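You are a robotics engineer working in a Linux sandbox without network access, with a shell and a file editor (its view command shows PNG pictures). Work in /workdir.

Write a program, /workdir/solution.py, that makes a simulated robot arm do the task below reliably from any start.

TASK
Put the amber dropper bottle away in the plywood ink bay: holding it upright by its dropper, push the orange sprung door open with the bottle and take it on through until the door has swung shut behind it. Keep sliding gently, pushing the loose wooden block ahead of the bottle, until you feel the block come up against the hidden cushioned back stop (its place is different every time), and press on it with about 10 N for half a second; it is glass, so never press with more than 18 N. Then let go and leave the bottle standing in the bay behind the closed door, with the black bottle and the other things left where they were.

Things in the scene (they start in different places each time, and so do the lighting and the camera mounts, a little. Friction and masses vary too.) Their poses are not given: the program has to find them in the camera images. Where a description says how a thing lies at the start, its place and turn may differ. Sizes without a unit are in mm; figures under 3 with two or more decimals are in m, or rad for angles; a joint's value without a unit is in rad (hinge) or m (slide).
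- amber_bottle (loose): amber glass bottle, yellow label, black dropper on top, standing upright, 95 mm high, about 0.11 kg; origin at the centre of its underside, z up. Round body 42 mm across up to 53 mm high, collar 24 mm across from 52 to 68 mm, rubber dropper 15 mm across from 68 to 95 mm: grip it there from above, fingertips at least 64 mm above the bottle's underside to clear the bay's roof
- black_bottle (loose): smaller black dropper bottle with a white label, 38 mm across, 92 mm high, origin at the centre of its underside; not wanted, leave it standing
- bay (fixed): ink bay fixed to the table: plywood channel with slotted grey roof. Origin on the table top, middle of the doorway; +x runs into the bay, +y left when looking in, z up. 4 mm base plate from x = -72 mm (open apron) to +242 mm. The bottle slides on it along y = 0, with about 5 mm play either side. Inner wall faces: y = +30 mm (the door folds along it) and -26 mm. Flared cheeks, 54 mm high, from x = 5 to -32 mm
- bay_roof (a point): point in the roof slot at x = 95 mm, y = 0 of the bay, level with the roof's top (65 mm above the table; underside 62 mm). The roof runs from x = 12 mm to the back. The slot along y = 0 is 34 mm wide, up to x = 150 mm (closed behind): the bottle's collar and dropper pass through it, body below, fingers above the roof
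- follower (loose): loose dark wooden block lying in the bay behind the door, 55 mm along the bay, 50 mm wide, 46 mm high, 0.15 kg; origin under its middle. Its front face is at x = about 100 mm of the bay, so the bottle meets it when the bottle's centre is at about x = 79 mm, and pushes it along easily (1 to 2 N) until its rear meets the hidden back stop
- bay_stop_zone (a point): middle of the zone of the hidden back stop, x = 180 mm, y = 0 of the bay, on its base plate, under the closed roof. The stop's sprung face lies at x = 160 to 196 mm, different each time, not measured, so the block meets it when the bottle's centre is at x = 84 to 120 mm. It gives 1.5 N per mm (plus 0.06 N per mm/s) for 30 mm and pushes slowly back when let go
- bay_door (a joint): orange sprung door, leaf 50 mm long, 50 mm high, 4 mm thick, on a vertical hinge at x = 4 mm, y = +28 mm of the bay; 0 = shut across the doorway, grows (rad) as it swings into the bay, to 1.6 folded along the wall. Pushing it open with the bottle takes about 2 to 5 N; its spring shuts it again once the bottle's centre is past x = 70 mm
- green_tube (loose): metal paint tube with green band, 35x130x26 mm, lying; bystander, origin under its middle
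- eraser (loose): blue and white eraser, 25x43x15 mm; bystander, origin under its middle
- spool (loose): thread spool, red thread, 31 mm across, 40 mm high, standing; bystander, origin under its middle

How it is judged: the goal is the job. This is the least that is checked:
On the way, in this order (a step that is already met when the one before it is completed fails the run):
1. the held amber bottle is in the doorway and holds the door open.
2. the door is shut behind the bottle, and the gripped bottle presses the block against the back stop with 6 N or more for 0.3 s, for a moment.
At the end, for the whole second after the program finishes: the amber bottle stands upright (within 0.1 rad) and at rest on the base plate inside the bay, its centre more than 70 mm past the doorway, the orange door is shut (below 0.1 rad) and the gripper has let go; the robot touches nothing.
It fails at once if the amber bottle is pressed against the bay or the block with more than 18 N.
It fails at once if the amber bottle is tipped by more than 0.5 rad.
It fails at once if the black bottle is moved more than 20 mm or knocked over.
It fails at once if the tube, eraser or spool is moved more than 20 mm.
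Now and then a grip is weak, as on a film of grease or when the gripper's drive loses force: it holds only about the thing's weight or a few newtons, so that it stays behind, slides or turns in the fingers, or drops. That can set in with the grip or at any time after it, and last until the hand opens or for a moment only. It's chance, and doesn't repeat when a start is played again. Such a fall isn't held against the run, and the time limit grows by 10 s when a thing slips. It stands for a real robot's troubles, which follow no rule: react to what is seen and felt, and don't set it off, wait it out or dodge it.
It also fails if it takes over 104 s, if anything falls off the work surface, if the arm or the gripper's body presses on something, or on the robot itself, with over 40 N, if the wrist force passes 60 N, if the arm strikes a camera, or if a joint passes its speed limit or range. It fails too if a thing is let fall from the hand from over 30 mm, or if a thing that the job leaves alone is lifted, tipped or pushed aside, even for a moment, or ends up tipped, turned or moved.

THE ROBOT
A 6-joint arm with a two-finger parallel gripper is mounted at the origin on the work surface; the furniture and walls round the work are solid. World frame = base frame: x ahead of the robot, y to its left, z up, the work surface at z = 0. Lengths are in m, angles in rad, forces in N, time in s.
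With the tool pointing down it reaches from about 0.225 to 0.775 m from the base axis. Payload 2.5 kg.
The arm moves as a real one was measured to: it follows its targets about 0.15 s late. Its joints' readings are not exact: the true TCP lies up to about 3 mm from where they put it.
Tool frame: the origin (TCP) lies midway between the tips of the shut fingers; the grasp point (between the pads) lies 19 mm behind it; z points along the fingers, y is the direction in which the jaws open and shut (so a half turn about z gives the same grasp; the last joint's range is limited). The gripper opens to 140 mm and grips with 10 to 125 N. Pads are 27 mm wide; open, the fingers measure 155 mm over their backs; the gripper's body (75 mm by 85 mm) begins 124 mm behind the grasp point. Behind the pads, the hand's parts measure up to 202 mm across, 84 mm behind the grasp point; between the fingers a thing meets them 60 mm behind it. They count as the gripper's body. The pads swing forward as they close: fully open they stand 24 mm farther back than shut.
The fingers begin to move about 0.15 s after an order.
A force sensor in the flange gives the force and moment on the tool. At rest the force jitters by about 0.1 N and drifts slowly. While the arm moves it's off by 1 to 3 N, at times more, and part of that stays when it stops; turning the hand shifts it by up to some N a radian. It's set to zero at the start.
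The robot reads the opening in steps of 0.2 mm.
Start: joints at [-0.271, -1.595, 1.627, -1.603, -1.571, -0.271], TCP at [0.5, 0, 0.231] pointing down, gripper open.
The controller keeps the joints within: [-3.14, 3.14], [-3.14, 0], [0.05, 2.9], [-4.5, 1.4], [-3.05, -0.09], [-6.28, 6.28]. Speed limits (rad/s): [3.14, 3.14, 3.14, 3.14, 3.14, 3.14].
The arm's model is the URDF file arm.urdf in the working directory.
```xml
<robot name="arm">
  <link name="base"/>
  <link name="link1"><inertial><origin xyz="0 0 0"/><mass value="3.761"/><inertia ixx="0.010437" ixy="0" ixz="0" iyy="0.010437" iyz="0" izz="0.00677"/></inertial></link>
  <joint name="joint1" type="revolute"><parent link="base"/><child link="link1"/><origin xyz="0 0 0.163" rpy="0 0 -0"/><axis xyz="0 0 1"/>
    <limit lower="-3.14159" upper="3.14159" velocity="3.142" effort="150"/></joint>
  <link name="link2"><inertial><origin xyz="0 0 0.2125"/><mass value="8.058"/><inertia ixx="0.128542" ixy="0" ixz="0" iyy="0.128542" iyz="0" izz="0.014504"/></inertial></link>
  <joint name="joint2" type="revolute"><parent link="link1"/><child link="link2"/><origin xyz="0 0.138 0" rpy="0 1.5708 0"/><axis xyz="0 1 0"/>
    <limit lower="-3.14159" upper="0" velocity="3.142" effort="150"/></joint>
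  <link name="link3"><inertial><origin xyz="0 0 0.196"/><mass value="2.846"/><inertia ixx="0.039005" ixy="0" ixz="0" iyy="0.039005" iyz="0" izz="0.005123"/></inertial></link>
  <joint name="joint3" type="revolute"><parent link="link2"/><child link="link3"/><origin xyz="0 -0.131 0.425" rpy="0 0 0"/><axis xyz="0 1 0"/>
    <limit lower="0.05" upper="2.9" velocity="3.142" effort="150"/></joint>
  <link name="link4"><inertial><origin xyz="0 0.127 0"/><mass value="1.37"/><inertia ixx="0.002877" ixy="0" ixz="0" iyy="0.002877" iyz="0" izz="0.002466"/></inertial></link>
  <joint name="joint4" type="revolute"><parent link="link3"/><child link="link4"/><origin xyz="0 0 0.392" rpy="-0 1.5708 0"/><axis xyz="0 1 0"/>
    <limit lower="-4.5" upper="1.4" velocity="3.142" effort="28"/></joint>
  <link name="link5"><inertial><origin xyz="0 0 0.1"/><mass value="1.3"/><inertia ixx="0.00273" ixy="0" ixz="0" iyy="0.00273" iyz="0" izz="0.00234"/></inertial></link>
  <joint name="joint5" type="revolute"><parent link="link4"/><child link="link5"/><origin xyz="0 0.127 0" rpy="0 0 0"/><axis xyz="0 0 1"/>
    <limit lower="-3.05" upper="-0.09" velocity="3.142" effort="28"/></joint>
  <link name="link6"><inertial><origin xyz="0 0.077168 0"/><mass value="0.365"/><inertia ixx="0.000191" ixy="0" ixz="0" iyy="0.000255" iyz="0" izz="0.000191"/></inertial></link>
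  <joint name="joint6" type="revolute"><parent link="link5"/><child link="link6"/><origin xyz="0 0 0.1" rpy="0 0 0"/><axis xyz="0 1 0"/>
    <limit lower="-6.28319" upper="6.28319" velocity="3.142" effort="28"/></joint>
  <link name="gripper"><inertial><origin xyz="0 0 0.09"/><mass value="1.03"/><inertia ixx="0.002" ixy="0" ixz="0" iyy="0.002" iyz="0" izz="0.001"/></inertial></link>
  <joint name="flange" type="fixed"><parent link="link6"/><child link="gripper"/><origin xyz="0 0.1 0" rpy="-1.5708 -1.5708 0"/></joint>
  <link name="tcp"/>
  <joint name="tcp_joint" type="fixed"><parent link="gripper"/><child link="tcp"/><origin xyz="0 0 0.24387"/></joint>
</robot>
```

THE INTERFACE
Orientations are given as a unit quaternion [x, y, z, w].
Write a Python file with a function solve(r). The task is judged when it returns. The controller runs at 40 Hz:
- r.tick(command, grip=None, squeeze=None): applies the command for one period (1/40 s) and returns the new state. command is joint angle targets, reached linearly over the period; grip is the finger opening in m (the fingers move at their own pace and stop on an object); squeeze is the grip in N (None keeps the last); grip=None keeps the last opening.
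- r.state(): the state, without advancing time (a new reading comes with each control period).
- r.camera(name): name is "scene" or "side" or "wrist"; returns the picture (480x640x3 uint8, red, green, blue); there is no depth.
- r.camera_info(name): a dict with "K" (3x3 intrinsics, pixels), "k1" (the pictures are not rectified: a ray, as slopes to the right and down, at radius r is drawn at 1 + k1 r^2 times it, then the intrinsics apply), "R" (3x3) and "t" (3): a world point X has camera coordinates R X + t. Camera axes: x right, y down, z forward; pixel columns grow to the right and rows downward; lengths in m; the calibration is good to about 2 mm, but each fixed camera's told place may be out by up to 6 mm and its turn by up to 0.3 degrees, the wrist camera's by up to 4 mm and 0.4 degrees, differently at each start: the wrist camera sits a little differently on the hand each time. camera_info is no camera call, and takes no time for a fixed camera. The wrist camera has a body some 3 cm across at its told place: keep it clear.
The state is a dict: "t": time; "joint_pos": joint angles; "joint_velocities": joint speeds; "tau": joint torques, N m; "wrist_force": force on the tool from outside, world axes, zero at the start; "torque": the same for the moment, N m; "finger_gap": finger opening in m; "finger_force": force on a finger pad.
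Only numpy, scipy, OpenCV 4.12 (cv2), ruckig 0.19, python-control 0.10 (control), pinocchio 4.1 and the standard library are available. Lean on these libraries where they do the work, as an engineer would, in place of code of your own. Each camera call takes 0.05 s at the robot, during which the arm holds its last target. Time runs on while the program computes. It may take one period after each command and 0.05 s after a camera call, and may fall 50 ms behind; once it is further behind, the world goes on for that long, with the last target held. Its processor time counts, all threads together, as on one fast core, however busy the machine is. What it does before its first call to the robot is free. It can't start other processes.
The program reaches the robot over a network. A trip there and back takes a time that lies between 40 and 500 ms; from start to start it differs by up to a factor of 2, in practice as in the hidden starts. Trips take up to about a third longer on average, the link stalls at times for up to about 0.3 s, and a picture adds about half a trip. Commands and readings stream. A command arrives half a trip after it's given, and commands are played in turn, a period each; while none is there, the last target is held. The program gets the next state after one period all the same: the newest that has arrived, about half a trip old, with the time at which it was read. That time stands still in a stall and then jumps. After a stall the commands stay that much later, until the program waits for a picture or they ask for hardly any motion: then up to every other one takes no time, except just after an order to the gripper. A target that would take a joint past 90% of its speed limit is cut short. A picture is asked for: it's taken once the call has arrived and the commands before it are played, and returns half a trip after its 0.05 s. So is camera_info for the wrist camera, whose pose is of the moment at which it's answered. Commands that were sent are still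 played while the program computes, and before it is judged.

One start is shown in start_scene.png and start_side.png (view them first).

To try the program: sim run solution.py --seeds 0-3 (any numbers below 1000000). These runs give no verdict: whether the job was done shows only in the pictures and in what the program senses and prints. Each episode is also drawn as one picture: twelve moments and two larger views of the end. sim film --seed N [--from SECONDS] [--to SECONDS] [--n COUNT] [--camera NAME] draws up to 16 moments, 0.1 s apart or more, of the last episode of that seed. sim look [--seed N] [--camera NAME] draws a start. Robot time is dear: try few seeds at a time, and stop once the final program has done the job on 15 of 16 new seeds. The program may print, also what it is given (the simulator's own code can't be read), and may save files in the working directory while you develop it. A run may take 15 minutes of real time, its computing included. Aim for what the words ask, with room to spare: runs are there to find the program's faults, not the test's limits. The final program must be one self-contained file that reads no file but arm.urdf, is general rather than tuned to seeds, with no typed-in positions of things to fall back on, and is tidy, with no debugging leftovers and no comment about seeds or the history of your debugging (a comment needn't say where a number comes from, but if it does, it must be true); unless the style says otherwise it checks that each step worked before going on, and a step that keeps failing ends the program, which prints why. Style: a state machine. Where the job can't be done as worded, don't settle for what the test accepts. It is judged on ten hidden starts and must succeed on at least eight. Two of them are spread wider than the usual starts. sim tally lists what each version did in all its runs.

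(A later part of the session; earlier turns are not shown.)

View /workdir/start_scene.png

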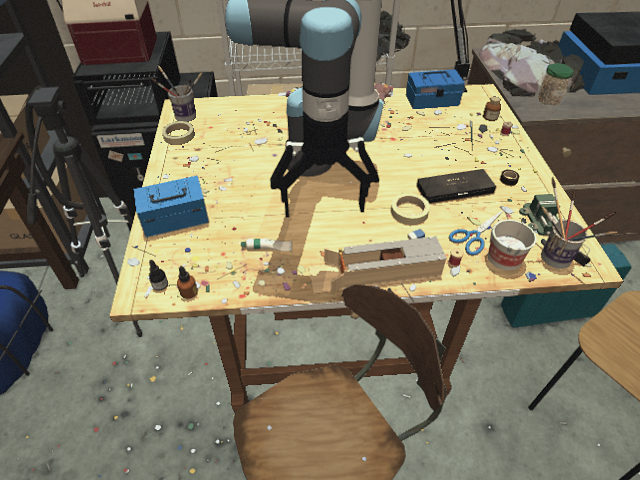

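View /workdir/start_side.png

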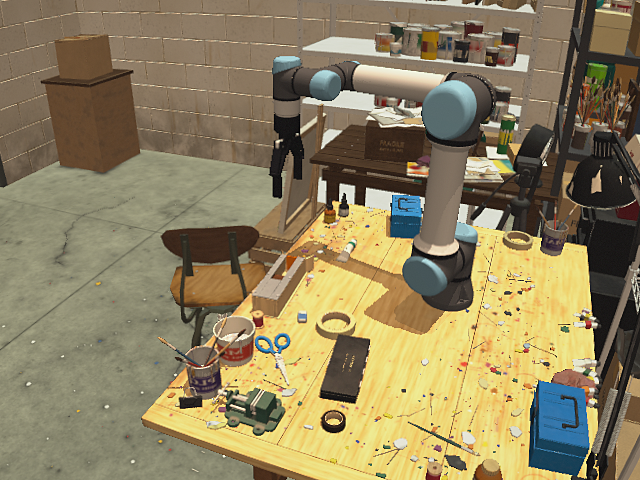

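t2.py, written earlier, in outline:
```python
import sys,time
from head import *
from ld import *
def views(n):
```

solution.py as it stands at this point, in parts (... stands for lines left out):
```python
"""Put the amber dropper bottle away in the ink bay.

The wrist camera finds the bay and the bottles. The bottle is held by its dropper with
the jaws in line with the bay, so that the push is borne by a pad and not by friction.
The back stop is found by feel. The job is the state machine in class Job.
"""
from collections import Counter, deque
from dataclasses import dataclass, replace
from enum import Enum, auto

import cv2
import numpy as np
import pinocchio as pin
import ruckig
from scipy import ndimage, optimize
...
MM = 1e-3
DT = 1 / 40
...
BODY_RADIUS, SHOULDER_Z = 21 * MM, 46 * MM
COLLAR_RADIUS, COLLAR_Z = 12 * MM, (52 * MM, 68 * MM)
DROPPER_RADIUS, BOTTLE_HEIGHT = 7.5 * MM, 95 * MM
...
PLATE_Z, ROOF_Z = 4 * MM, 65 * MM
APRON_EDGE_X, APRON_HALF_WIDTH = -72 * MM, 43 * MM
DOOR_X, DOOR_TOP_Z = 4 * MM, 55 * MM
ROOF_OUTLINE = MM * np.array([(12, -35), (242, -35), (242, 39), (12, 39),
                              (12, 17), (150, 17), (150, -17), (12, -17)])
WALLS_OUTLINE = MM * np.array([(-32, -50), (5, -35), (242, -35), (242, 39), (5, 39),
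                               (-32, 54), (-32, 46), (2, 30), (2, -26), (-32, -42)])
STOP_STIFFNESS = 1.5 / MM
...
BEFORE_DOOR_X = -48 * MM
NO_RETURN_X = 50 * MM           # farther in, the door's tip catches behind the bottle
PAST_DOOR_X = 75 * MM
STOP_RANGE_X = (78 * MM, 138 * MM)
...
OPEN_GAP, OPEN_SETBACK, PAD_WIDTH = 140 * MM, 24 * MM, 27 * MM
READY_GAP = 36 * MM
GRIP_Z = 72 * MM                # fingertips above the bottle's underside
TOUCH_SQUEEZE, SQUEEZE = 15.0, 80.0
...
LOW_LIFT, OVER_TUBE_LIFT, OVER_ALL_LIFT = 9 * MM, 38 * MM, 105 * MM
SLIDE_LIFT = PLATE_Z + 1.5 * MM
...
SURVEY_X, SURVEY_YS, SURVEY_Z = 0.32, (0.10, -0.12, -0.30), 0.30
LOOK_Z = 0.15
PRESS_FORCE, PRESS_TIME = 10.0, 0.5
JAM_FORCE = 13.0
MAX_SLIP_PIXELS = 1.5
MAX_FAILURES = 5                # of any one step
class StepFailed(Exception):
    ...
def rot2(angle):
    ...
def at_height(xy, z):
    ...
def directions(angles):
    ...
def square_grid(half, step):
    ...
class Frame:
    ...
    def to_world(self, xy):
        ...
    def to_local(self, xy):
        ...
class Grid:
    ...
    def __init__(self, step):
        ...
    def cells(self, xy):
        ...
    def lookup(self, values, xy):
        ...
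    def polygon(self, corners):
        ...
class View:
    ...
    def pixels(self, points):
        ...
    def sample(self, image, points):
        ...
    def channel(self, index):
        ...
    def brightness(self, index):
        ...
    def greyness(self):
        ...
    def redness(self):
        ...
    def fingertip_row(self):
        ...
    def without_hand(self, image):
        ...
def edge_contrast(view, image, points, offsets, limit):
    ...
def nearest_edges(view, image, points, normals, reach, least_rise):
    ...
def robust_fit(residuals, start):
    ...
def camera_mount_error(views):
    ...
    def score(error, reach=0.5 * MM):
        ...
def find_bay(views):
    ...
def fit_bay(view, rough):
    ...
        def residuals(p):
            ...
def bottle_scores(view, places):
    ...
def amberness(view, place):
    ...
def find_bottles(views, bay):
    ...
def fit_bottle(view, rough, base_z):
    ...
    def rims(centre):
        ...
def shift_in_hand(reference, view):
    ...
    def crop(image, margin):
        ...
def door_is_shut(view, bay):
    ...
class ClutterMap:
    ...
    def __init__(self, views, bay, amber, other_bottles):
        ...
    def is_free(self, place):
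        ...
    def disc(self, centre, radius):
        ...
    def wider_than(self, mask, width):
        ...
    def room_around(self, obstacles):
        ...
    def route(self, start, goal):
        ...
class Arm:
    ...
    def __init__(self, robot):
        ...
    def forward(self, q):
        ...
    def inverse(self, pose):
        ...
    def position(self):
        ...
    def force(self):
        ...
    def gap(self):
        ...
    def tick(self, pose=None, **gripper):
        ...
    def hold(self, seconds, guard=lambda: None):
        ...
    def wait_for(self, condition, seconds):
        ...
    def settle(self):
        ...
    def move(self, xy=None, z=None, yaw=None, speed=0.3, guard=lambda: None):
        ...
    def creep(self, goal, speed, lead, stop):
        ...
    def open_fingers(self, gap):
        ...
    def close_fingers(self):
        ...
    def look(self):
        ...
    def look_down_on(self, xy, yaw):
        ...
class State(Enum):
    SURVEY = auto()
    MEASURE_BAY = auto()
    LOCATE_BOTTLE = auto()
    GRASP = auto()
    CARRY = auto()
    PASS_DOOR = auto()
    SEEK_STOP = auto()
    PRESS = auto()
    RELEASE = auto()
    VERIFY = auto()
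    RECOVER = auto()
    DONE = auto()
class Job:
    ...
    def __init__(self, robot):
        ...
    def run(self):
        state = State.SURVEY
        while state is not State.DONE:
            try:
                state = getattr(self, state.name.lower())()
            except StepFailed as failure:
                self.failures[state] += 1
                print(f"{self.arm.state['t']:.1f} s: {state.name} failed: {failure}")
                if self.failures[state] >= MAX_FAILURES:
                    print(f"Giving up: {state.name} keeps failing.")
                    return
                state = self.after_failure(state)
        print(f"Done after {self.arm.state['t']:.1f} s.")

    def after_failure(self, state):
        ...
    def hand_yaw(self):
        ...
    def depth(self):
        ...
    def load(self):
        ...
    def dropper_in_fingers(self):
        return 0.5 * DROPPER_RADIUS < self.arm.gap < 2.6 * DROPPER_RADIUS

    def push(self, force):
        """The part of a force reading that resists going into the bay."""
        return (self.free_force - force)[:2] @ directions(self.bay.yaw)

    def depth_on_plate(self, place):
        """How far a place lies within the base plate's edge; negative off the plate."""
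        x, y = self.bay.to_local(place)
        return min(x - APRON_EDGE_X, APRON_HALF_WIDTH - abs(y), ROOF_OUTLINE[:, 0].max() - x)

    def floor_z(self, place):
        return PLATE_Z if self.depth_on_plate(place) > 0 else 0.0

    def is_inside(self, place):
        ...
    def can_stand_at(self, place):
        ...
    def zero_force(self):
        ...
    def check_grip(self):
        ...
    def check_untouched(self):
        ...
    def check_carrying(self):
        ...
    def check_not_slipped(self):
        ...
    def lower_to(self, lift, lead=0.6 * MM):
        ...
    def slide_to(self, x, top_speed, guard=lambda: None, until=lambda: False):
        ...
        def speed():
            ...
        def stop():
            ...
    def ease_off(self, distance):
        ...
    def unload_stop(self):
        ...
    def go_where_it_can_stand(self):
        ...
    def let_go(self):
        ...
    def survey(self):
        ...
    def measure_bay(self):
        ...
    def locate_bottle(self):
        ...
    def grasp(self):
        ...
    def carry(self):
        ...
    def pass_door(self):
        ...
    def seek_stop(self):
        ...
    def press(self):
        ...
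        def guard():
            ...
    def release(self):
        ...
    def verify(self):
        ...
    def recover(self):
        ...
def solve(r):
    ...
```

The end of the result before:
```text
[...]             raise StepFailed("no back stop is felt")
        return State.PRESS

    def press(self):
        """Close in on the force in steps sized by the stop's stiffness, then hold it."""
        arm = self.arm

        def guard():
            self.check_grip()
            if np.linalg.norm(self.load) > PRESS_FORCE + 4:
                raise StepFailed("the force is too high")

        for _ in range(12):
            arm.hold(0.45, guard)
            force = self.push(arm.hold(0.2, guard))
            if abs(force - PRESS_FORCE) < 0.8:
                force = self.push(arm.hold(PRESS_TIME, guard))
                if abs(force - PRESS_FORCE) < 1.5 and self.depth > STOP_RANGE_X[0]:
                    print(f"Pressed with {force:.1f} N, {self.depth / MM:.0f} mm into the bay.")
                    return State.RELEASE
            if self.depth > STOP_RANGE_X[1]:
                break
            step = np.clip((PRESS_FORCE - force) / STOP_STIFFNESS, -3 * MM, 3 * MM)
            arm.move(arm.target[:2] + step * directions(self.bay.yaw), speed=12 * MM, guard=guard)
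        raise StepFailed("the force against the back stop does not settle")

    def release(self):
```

```bash
cd /workdir; python3 - <<'E'
s=open('solution.py').read()
s=s.replace("depth_on_plate","margin_on_plate")
a='''                    print(f"Giving up: {state.name} keeps failing.")
                    return
'''
assert a in s
s=s.replace(a,'''                    print(f"Giving up: {state.name} keeps failing.")
                    if self.after_failure(state) is State.RECOVER:
                        with suppress(StepFailed):
                            self.recover()
                    return
''').replace("from dataclasses","from contextlib import suppress\nfrom dataclasses")
open('solution.py','w').write(s)
E
sim run solution.py --seeds 100-103
```

```text
seed 100: ran (81.17 s, 0.64 s of it while the program computed)
  peaks (forces smoothed over 0.04 s; joint_speed as a share of its limit): {'wrist_N': 9.24, 'joint_speed': 0.34}
  printed:
    Pressed with 9.3 N, 130 mm into the bay.
    The bottle stands 122 mm into the bay, behind the shut door.
    Done after 79.7 s.
seed 101: ran (65.99 s, 0.63 s of it while the program computed)
  peaks (forces smoothed over 0.04 s; joint_speed as a share of its limit): {'wrist_N': 9.52, 'joint_speed': 0.34}
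  printed:
    Pressed with 9.9 N, 111 mm into the bay.
    The bottle stands 103 mm into the bay, behind the shut door.
    Done after 64.4 s.
seed 102: ran (66.3 s, 0.66 s of it while the program computed)
  peaks (forces smoothed over 0.04 s; joint_speed as a share of its limit): {'wrist_N': 9.96, 'joint_speed': 0.32}
  printed:
    Pressed with 9.6 N, 118 mm into the bay.
    The bottle stands 109 mm into the bay, behind the shut door.
    Done after 64.8 s.
seed 103: ran (74.48 s, 0.64 s of it while the program computed)
  peaks (forces smoothed over 0.04 s; joint_speed as a share of its limit): {'wrist_N': 9.79, 'joint_speed': 0.34}
  printed:
    Pressed with 9.5 N, 107 mm into the bay.
    The bottle stands 99 mm into the bay, behind the shut door.
    Done after 72.9 s.
seed 100 drawn, picture: /workdir/pics/film_32_100.png
seed 101 drawn, picture: /workdir/pics/film_32_101.png
seed 102 drawn, picture: /workdir/pics/film_32_102.png
seed 103 drawn, picture: /workdir/pics/film_32_103.png
4 run
```

View /workdir/pics/film_32_100.png

```bash
cd /workdir; sim film --seed 100 --from 18 --to 50 --n 16 --camera wrist
```

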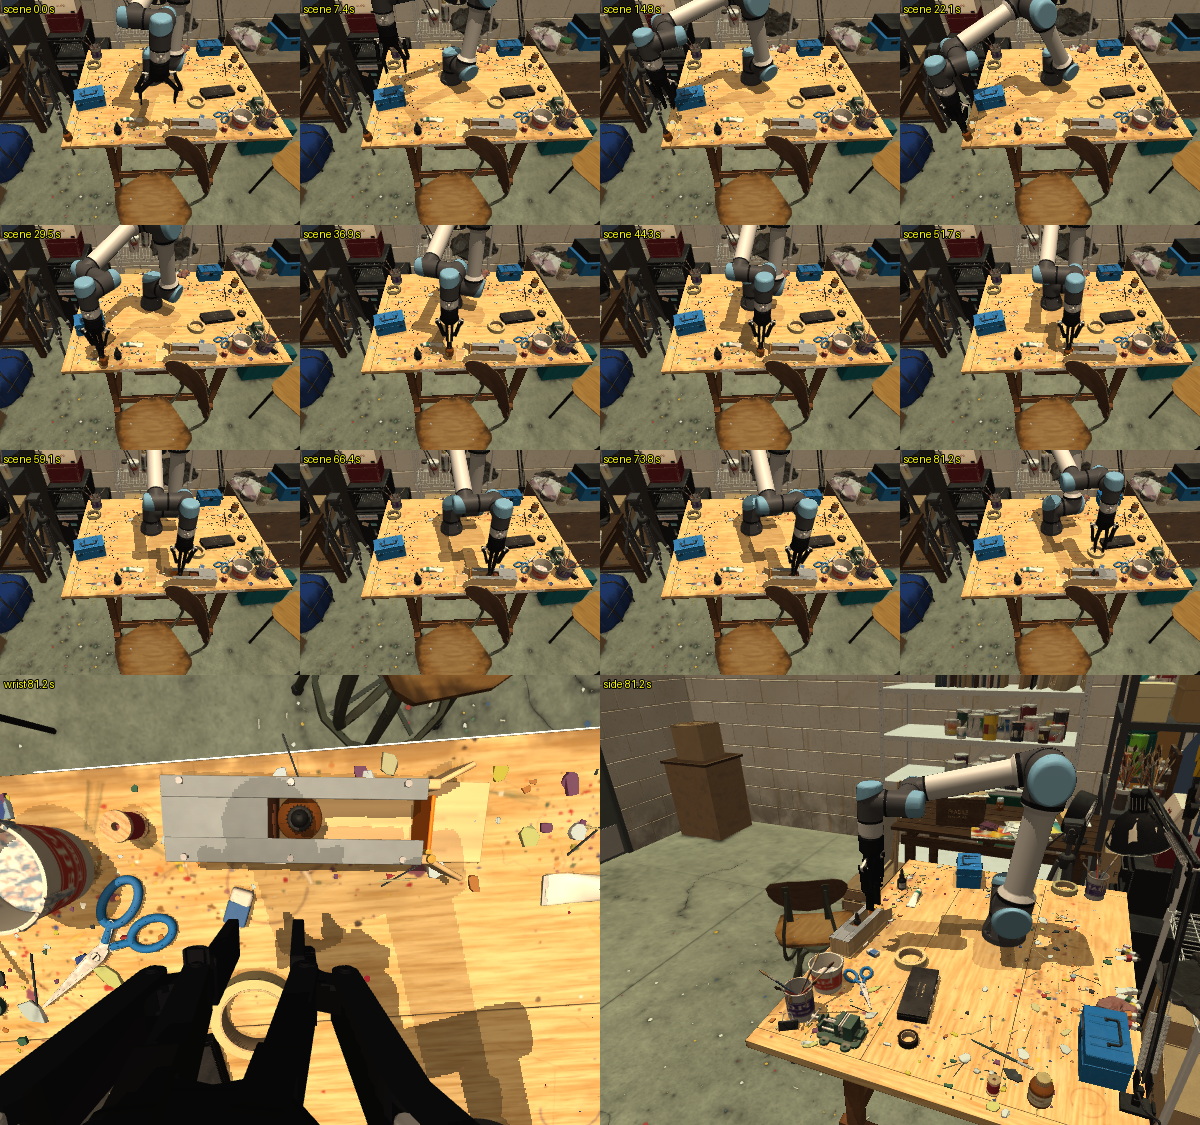

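```text
picture: /workdir/pics/part_0_100.png
```

View /workdir/pics/part_0_100.png

```bash
cd /workdir; sim run solution.py --seeds 104-107 | grep -v drawn; sim run solution.py --seeds 108-111 | grep -v drawn
```

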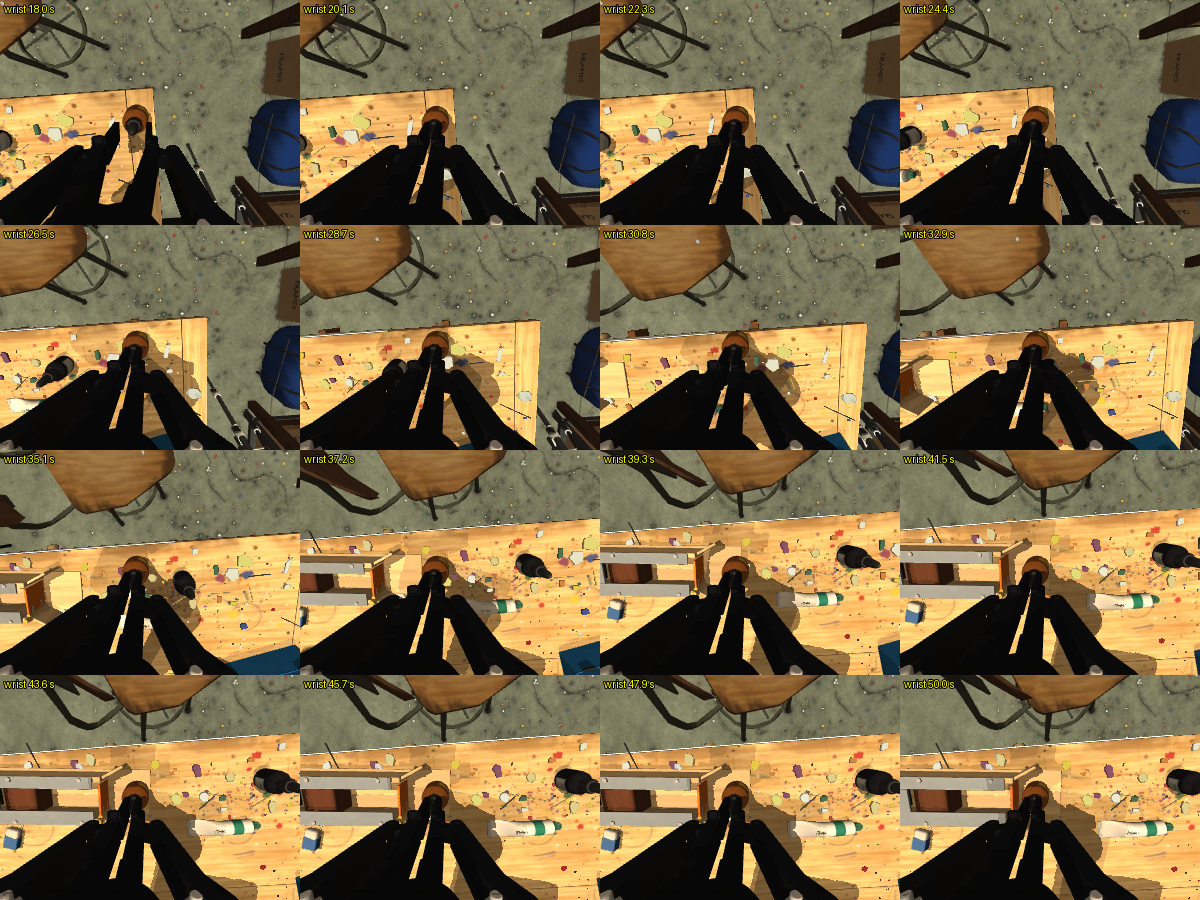

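```text
seed 104: ran (73.08 s, 0.62 s of it while the program computed)
  peaks (forces smoothed over 0.04 s; joint_speed as a share of its limit): {'wrist_N': 9.61, 'joint_speed': 0.33}
  printed:
    Pressed with 9.2 N, 111 mm into the bay.
    The bottle stands 104 mm into the bay, behind the shut door.
    Done after 71.6 s.
seed 105: ran (64.93 s, 0.63 s of it while the program computed)
  peaks (forces smoothed over 0.04 s; joint_speed as a share of its limit): {'wrist_N': 10.02, 'joint_speed': 0.34}
  printed:
    Pressed with 9.6 N, 116 mm into the bay.
    The bottle stands 108 mm into the bay, behind the shut door.
    Done after 63.5 s.
seed 106: ran (67.34 s, 0.66 s of it while the program computed)
  peaks (forces smoothed over 0.04 s; joint_speed as a share of its limit): {'wrist_N': 9.2, 'joint_speed': 0.34}
  printed:
    Pressed with 9.3 N, 103 mm into the bay.
    The bottle stands 95 mm into the bay, behind the shut door.
    Done after 65.7 s.
seed 107: ran (74.87 s, 0.63 s of it while the program computed)
  peaks (forces smoothed over 0.04 s; joint_speed as a share of its limit): {'wrist_N': 9.84, 'joint_speed': 0.34}
  printed:
    Pressed with 9.7 N, 133 mm into the bay.
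    The bottle stands 125 mm into the bay, behind the shut door.
    Done after 73.3 s.
4 run
seed 108: ran (61.97 s, 0.62 s of it while the program computed)
  peaks (forces smoothed over 0.04 s; joint_speed as a share of its limit): {'wrist_N': 9.65, 'joint_speed': 0.34}
  printed:
    Pressed with 9.5 N, 129 mm into the bay.
    The bottle stands 121 mm into the bay, behind the shut door.
    Done after 60.5 s.
seed 109: ran (72.21 s, 0.63 s of it while the program computed)
  peaks (forces smoothed over 0.04 s; joint_speed as a share of its limit): {'wrist_N': 9.69, 'joint_speed': 0.32}
  printed:
    21.0 s: GRASP failed: the grip does not take hold
    Pressed with 9.6 N, 116 mm into the bay.
    The bottle stands 106 mm into the bay, behind the shut door.
    Done after 70.5 s.
seed 110: ran (68.9 s, 0.62 s of it while the program computed)
  peaks (forces smoothed over 0.04 s; joint_speed as a share of its limit): {'wrist_N': 9.5, 'joint_speed': 0.34}
  printed:
    Pressed with 9.9 N, 122 mm into the bay.
    The bottle stands 113 mm into the bay, behind the shut door.
    Done after 67.4 s.
seed 111: ran (76.7 s, 0.65 s of it while the program computed)
  peaks (forces smoothed over 0.04 s; joint_speed as a share of its limit): {'wrist_N': 10.01, 'joint_speed': 0.34}
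  printed:
    21.4 s: CARRY failed: the grip has given way
    Pressed with 9.8 N, 124 mm into the bay.
    The bottle stands 115 mm into the bay, behind the shut door.
    Done after 75.1 s.
4 run
```

```bash
cd /workdir; cp solution.py head.py; python3 -c "
from t2 import *
for n in (2,4,5,7,8,9,11,16,17):
    V=views(n); b=find_bay(V[:3]); ax=[]
    for v,x in zip(V[3:5],(.13,0)): b=fit_bay(v,b); ax.append(b.to_world((x,0)))
    d=ax[0]-ax[1]; b=Frame(ax[1],np.arctan2(d[1],d[0]))
    ci,log,pics,t,P,C,F,M,G=load(n); X=b.to_local(P[:,:2])[:,0]*1e3; u=directions(b.yaw); f=-F[:,:2]@u; m=M[:,:2]@np.array([-u[1],u[0]])
    held=(G[:,1]>50)&(P[:,2]<.08); top=np.argmax(np.where(held,X,-1e9)); i=np.arange(len(t))
    door=X[np.argmax(held&(X>-40)&(abs(m)>.15))]; blk=X[np.argmax(held&(X>76)&(abs(m)>.12))]
    k=held&(i<top)&(X>82)&(f>2.5); a=np.polyfit(X[k],f[k],1); k2=held&(i<top)&(X>82)&(abs(m)<.45)
    print(n,'door %.1f block %.1f ramp start %.1f slope %.2f top %.1f'%(door,blk,X[k2].max(),a[0],X[top]))
"
```

```text
2 door -17.7 block 83.0 ramp start 115.8 slope 1.10 top 124.2
4 door -18.8 block 79.7 ramp start 94.8 slope 1.12 top 102.3
5 door -18.2 block 82.1 ramp start 96.0 slope 1.14 top 103.8
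7 door -18.6 block 83.5 ramp start 101.1 slope 1.24 top 108.6
8 door -18.6 block 79.7 ramp start 94.0 slope 1.08 top 102.2
9 door -18.6 block 81.5 ramp start 119.6 slope 1.17 top 127.0
11 door -18.1 block 81.1 ramp start 93.8 slope 1.22 top 100.6
16 door -17.9 block 83.7 ramp start 110.2 slope 1.22 top 117.3
17 door -18.0 block 81.2 ramp start 109.1 slope 1.14 top 116.8
```

```bash
cd /workdir; sim run solution.py --seeds 112-115 | grep -v drawn; sim tally solution.py | tail -8; python3 -c "
import cv2,glob,numpy as np
T=[]
for s in range(100,116):
    im=cv2.imread(sorted(glob.glob(f'pics/film_*_{s}.png'))[-1])
    a=cv2.resize(im[90:160,50:260],None,fx=2.2,fy=2.2); b=cv2.resize(im[540:610,950:1160],None,fx=2.2,fy=2.2); c=im[750:890,100:562].copy()
    cv2.putText(c,str(s),(5,20),0,.7,(255,0,0),2); T.append(np.vstack([a,b,c]))
cv2.imwrite('m.png',np.vstack([np.hstack(T[i:i+4]) for i in range(0,16,4)]))"
```

View /workdir/m.png

```text
seed 112: ran (61.68 s, 0.64 s of it while the program computed)
  peaks (forces smoothed over 0.04 s; joint_speed as a share of its limit): {'wrist_N': 9.87, 'joint_speed': 0.34}
  printed:
    Pressed with 9.6 N, 106 mm into the bay.
    The bottle stands 98 mm into the bay, behind the shut door.
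    Done after 60.1 s.
seed 113: ran (78.24 s, 0.65 s of it while the program computed)
  peaks (forces smoothed over 0.04 s; joint_speed as a share of its limit): {'wrist_N': 10.19, 'joint_speed': 0.34}
  printed:
    Pressed with 10.0 N, 132 mm into the bay.
    The bottle stands 124 mm into the bay, behind the shut door.
    Done after 76.7 s.
seed 114: ran (66.23 s, 0.65 s of it while the program computed)
  peaks (forces smoothed over 0.04 s; joint_speed as a share of its limit): {'wrist_N': 9.97, 'joint_speed': 0.34}
  printed:
    Pressed with 9.7 N, 115 mm into the bay.
    The bottle stands 106 mm into the bay, behind the shut door.
    Done after 64.6 s.
seed 115: ran (66.44 s, 0.63 s of it while the program computed)
  peaks (forces smoothed over 0.04 s; joint_speed as a share of its limit): {'wrist_N': 9.64, 'joint_speed': 0.33}
  printed:
    Pressed with 9.2 N, 111 mm into the bay.
    The bottle stands 102 mm into the bay, behind the shut door.
    Done after 64.8 s.
4 run
version 12, dev.py: 1 runs, on seeds 12; peak wrist force 10 N, highest fall 0 mm, largest shift of a thing to be left alone 0 mm
version 13, dev.py: 1 runs, on seeds 13; peak wrist force 10 N, highest fall 0 mm, largest shift of a thing to be left alone 0 mm
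version 14, dev.py: 1 runs, on seeds 15; peak wrist force 10 N, highest fall 0 mm, largest shift of a thing to be left alone 0 mm
version 15, dev.py: 1 runs, on seeds 16; peak wrist force 10 N, highest fall 0 mm, largest shift of a thing to be left alone 0 mm
version 16, dev.py: 1 runs, on seeds 17; peak wrist force 11 N, highest fall 2 mm, largest shift of a thing to be left alone 0 mm
version 17, dev.py: 1 runs, on seeds 18; peak wrist force 10 N, highest fall 0 mm, largest shift of a thing to be left alone 0 mm
version 18, dev.py: 1 runs, on seeds 19; peak wrist force 10 N, highest fall 0 mm, largest shift of a thing to be left alone 0 mm
version 19, solution.py as it stands: 16 runs, on seeds 100-115; peak wrist force 10 N, highest fall 0 mm, largest shift of a thing to be left alone 0 mm
```

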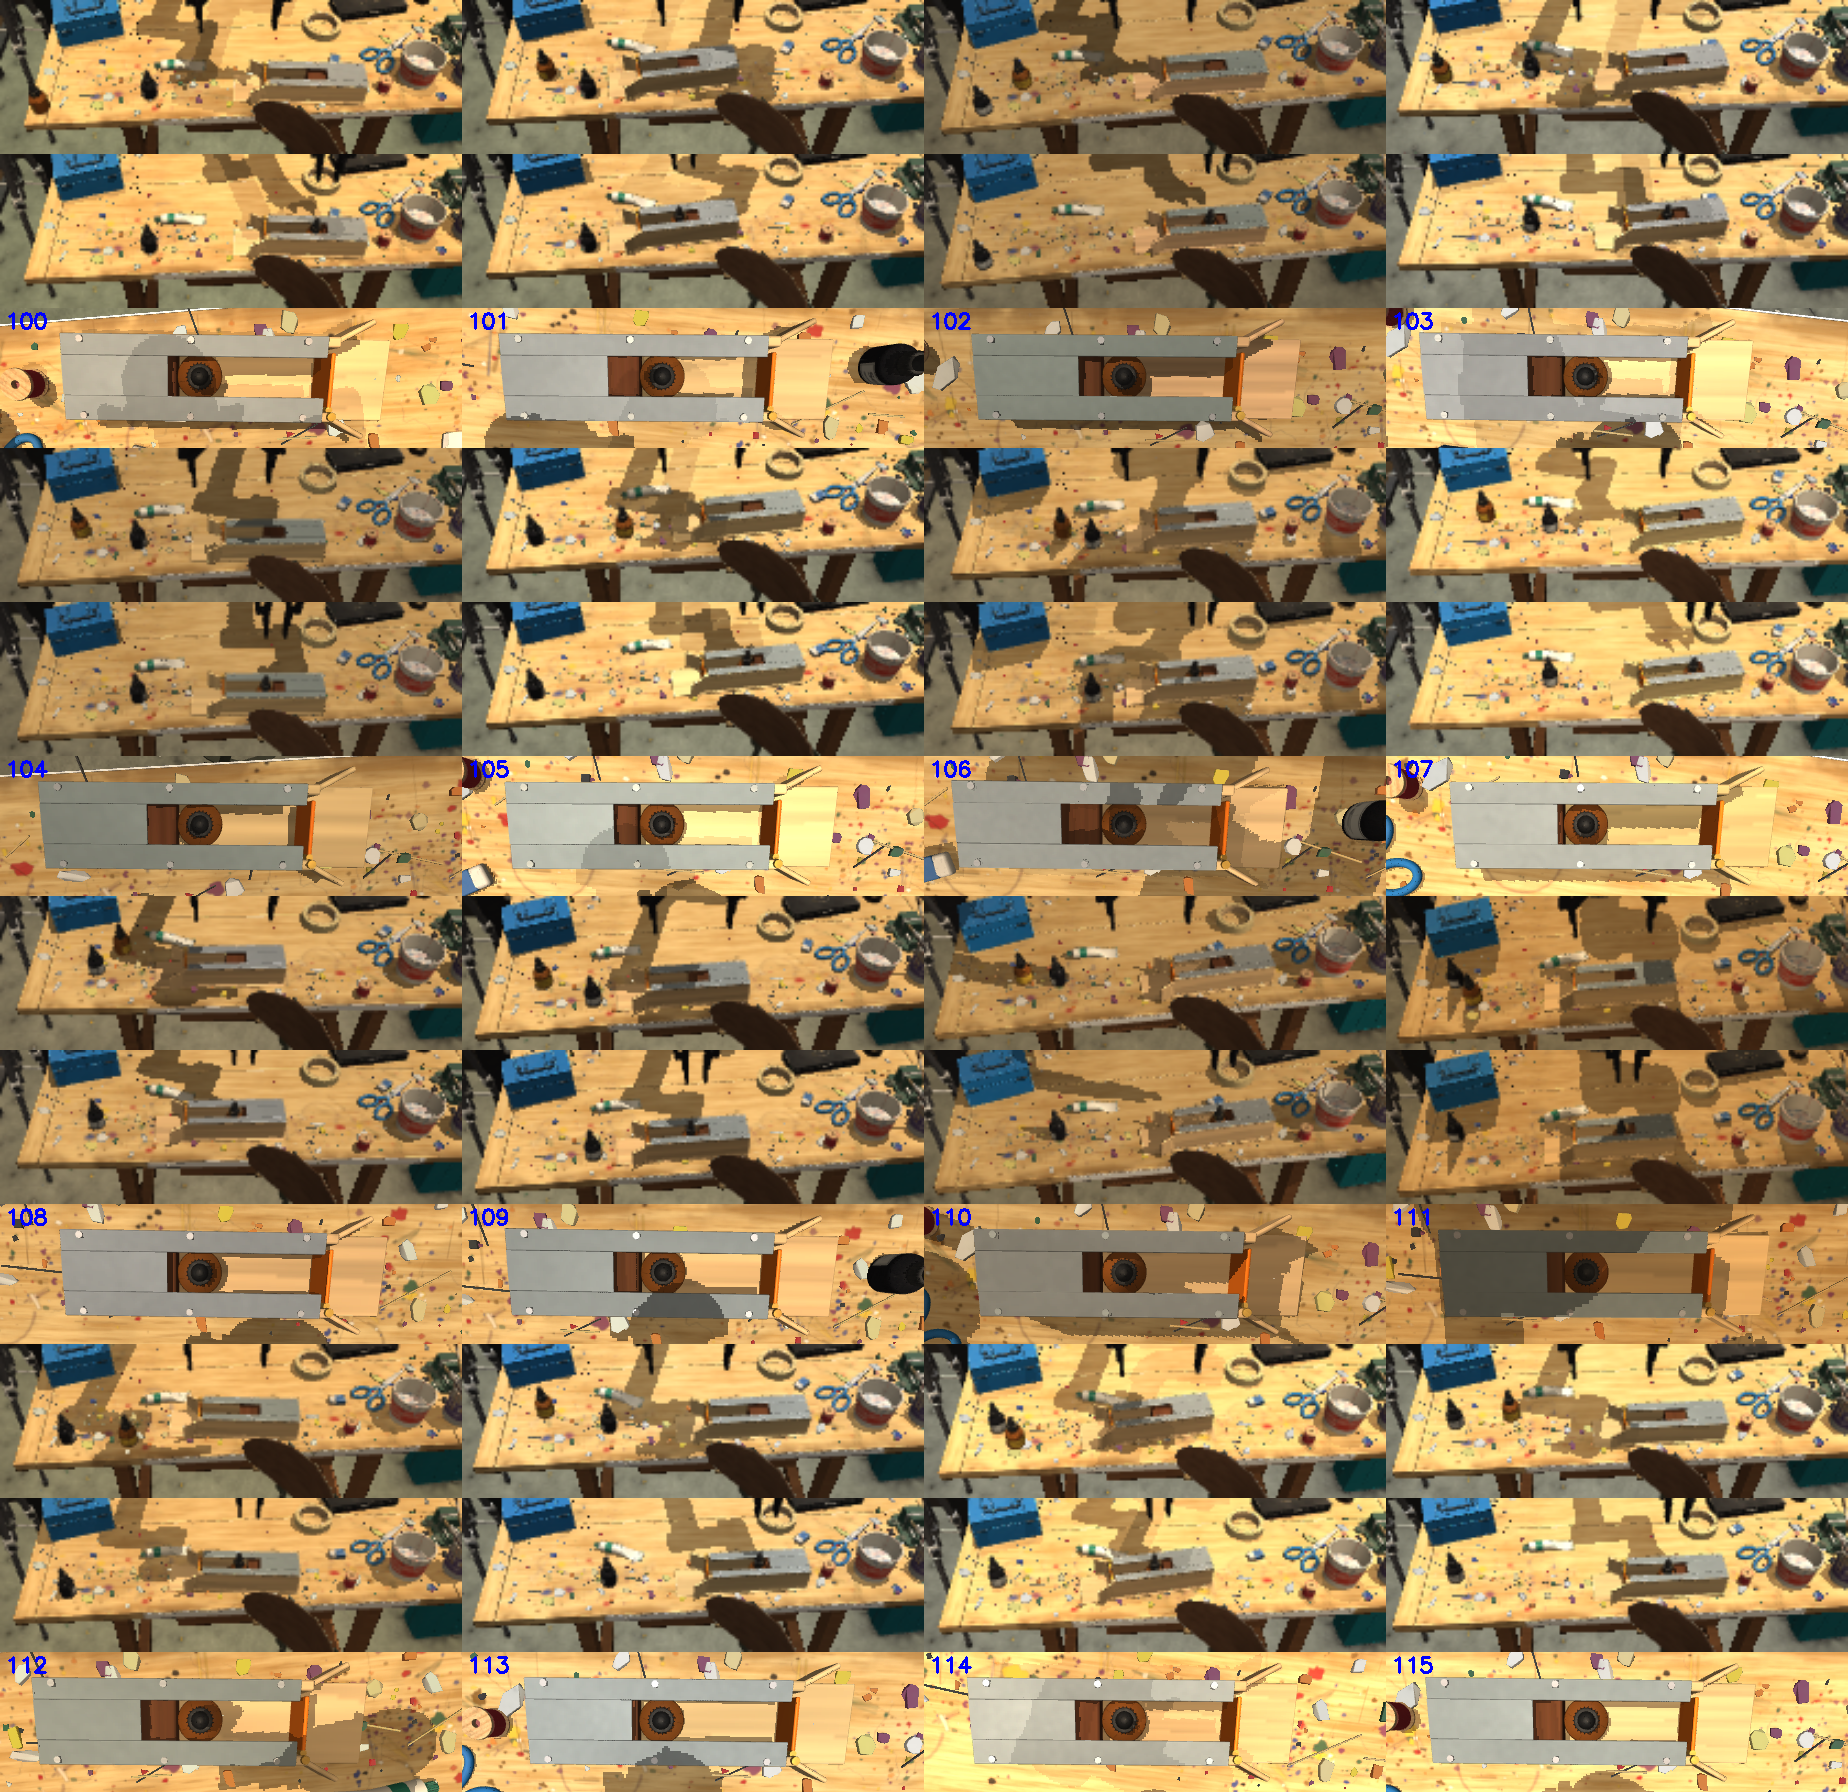

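```bash
cd /workdir; sim tally | cut -c1-200; mkdir -p scratch; mv dev.py head.py inj.py ld.py pl.py probe*.py rec.py t1.py t2.py tail0.py vt.py m*.png data scratch/; rm -rf __pycache__; ls; grep -n -i "seed\|dbg\|open(" solution.py
```

```text
versions 1-7: 17 runs
version 8, dev.py: 1 runs, on seeds 6; peak wrist force 10 N, highest fall 0 mm, largest shift of a thing to be left alone 0 mm
version 9, dev.py: 1 runs, on seeds 9; peak wrist force 10 N, highest fall 0 mm, largest shift of a thing to be left alone 0 mm
version 10, dev.py: 1 runs, on seeds 10; peak wrist force 10 N, highest fall 0 mm, largest shift of a thing to be left alone 0 mm
version 11, dev.py: 1 runs, on seeds 11; peak wrist force 10 N, highest fall 0 mm, largest shift of a thing to be left alone 0 mm
version 12, dev.py: 1 runs, on seeds 12; peak wrist force 10 N, highest fall 0 mm, largest shift of a thing to be left alone 0 mm
version 13, dev.py: 1 runs, on seeds 13; peak wrist force 10 N, highest fall 0 mm, largest shift of a thing to be left alone 0 mm
version 14, dev.py: 1 runs, on seeds 15; peak wrist force 10 N, highest fall 0 mm, largest shift of a thing to be left alone 0 mm
version 15, dev.py: 1 runs, on seeds 16; peak wrist force 10 N, highest fall 0 mm, largest shift of a thing to be left alone 0 mm
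version 16, dev.py: 1 runs, on seeds 17; peak wrist force 11 N, highest fall 2 mm, largest shift of a thing to be left alone 0 mm
version 17, dev.py: 1 runs, on seeds 18; peak wrist force 10 N, highest fall 0 mm, largest shift of a thing to be left alone 0 mm
version 18, dev.py: 1 runs, on seeds 19; peak wrist force 10 N, highest fall 0 mm, largest shift of a thing to be left alone 0 mm
version 19, solution.py as it stands: 16 runs, on seeds 100-115; peak wrist force 10 N, highest fall 0 mm, largest shift of a thing to be left alone 0 mm
arm.urdf
pics
scratch
solution.py
start_scene.png
start_side.png
```

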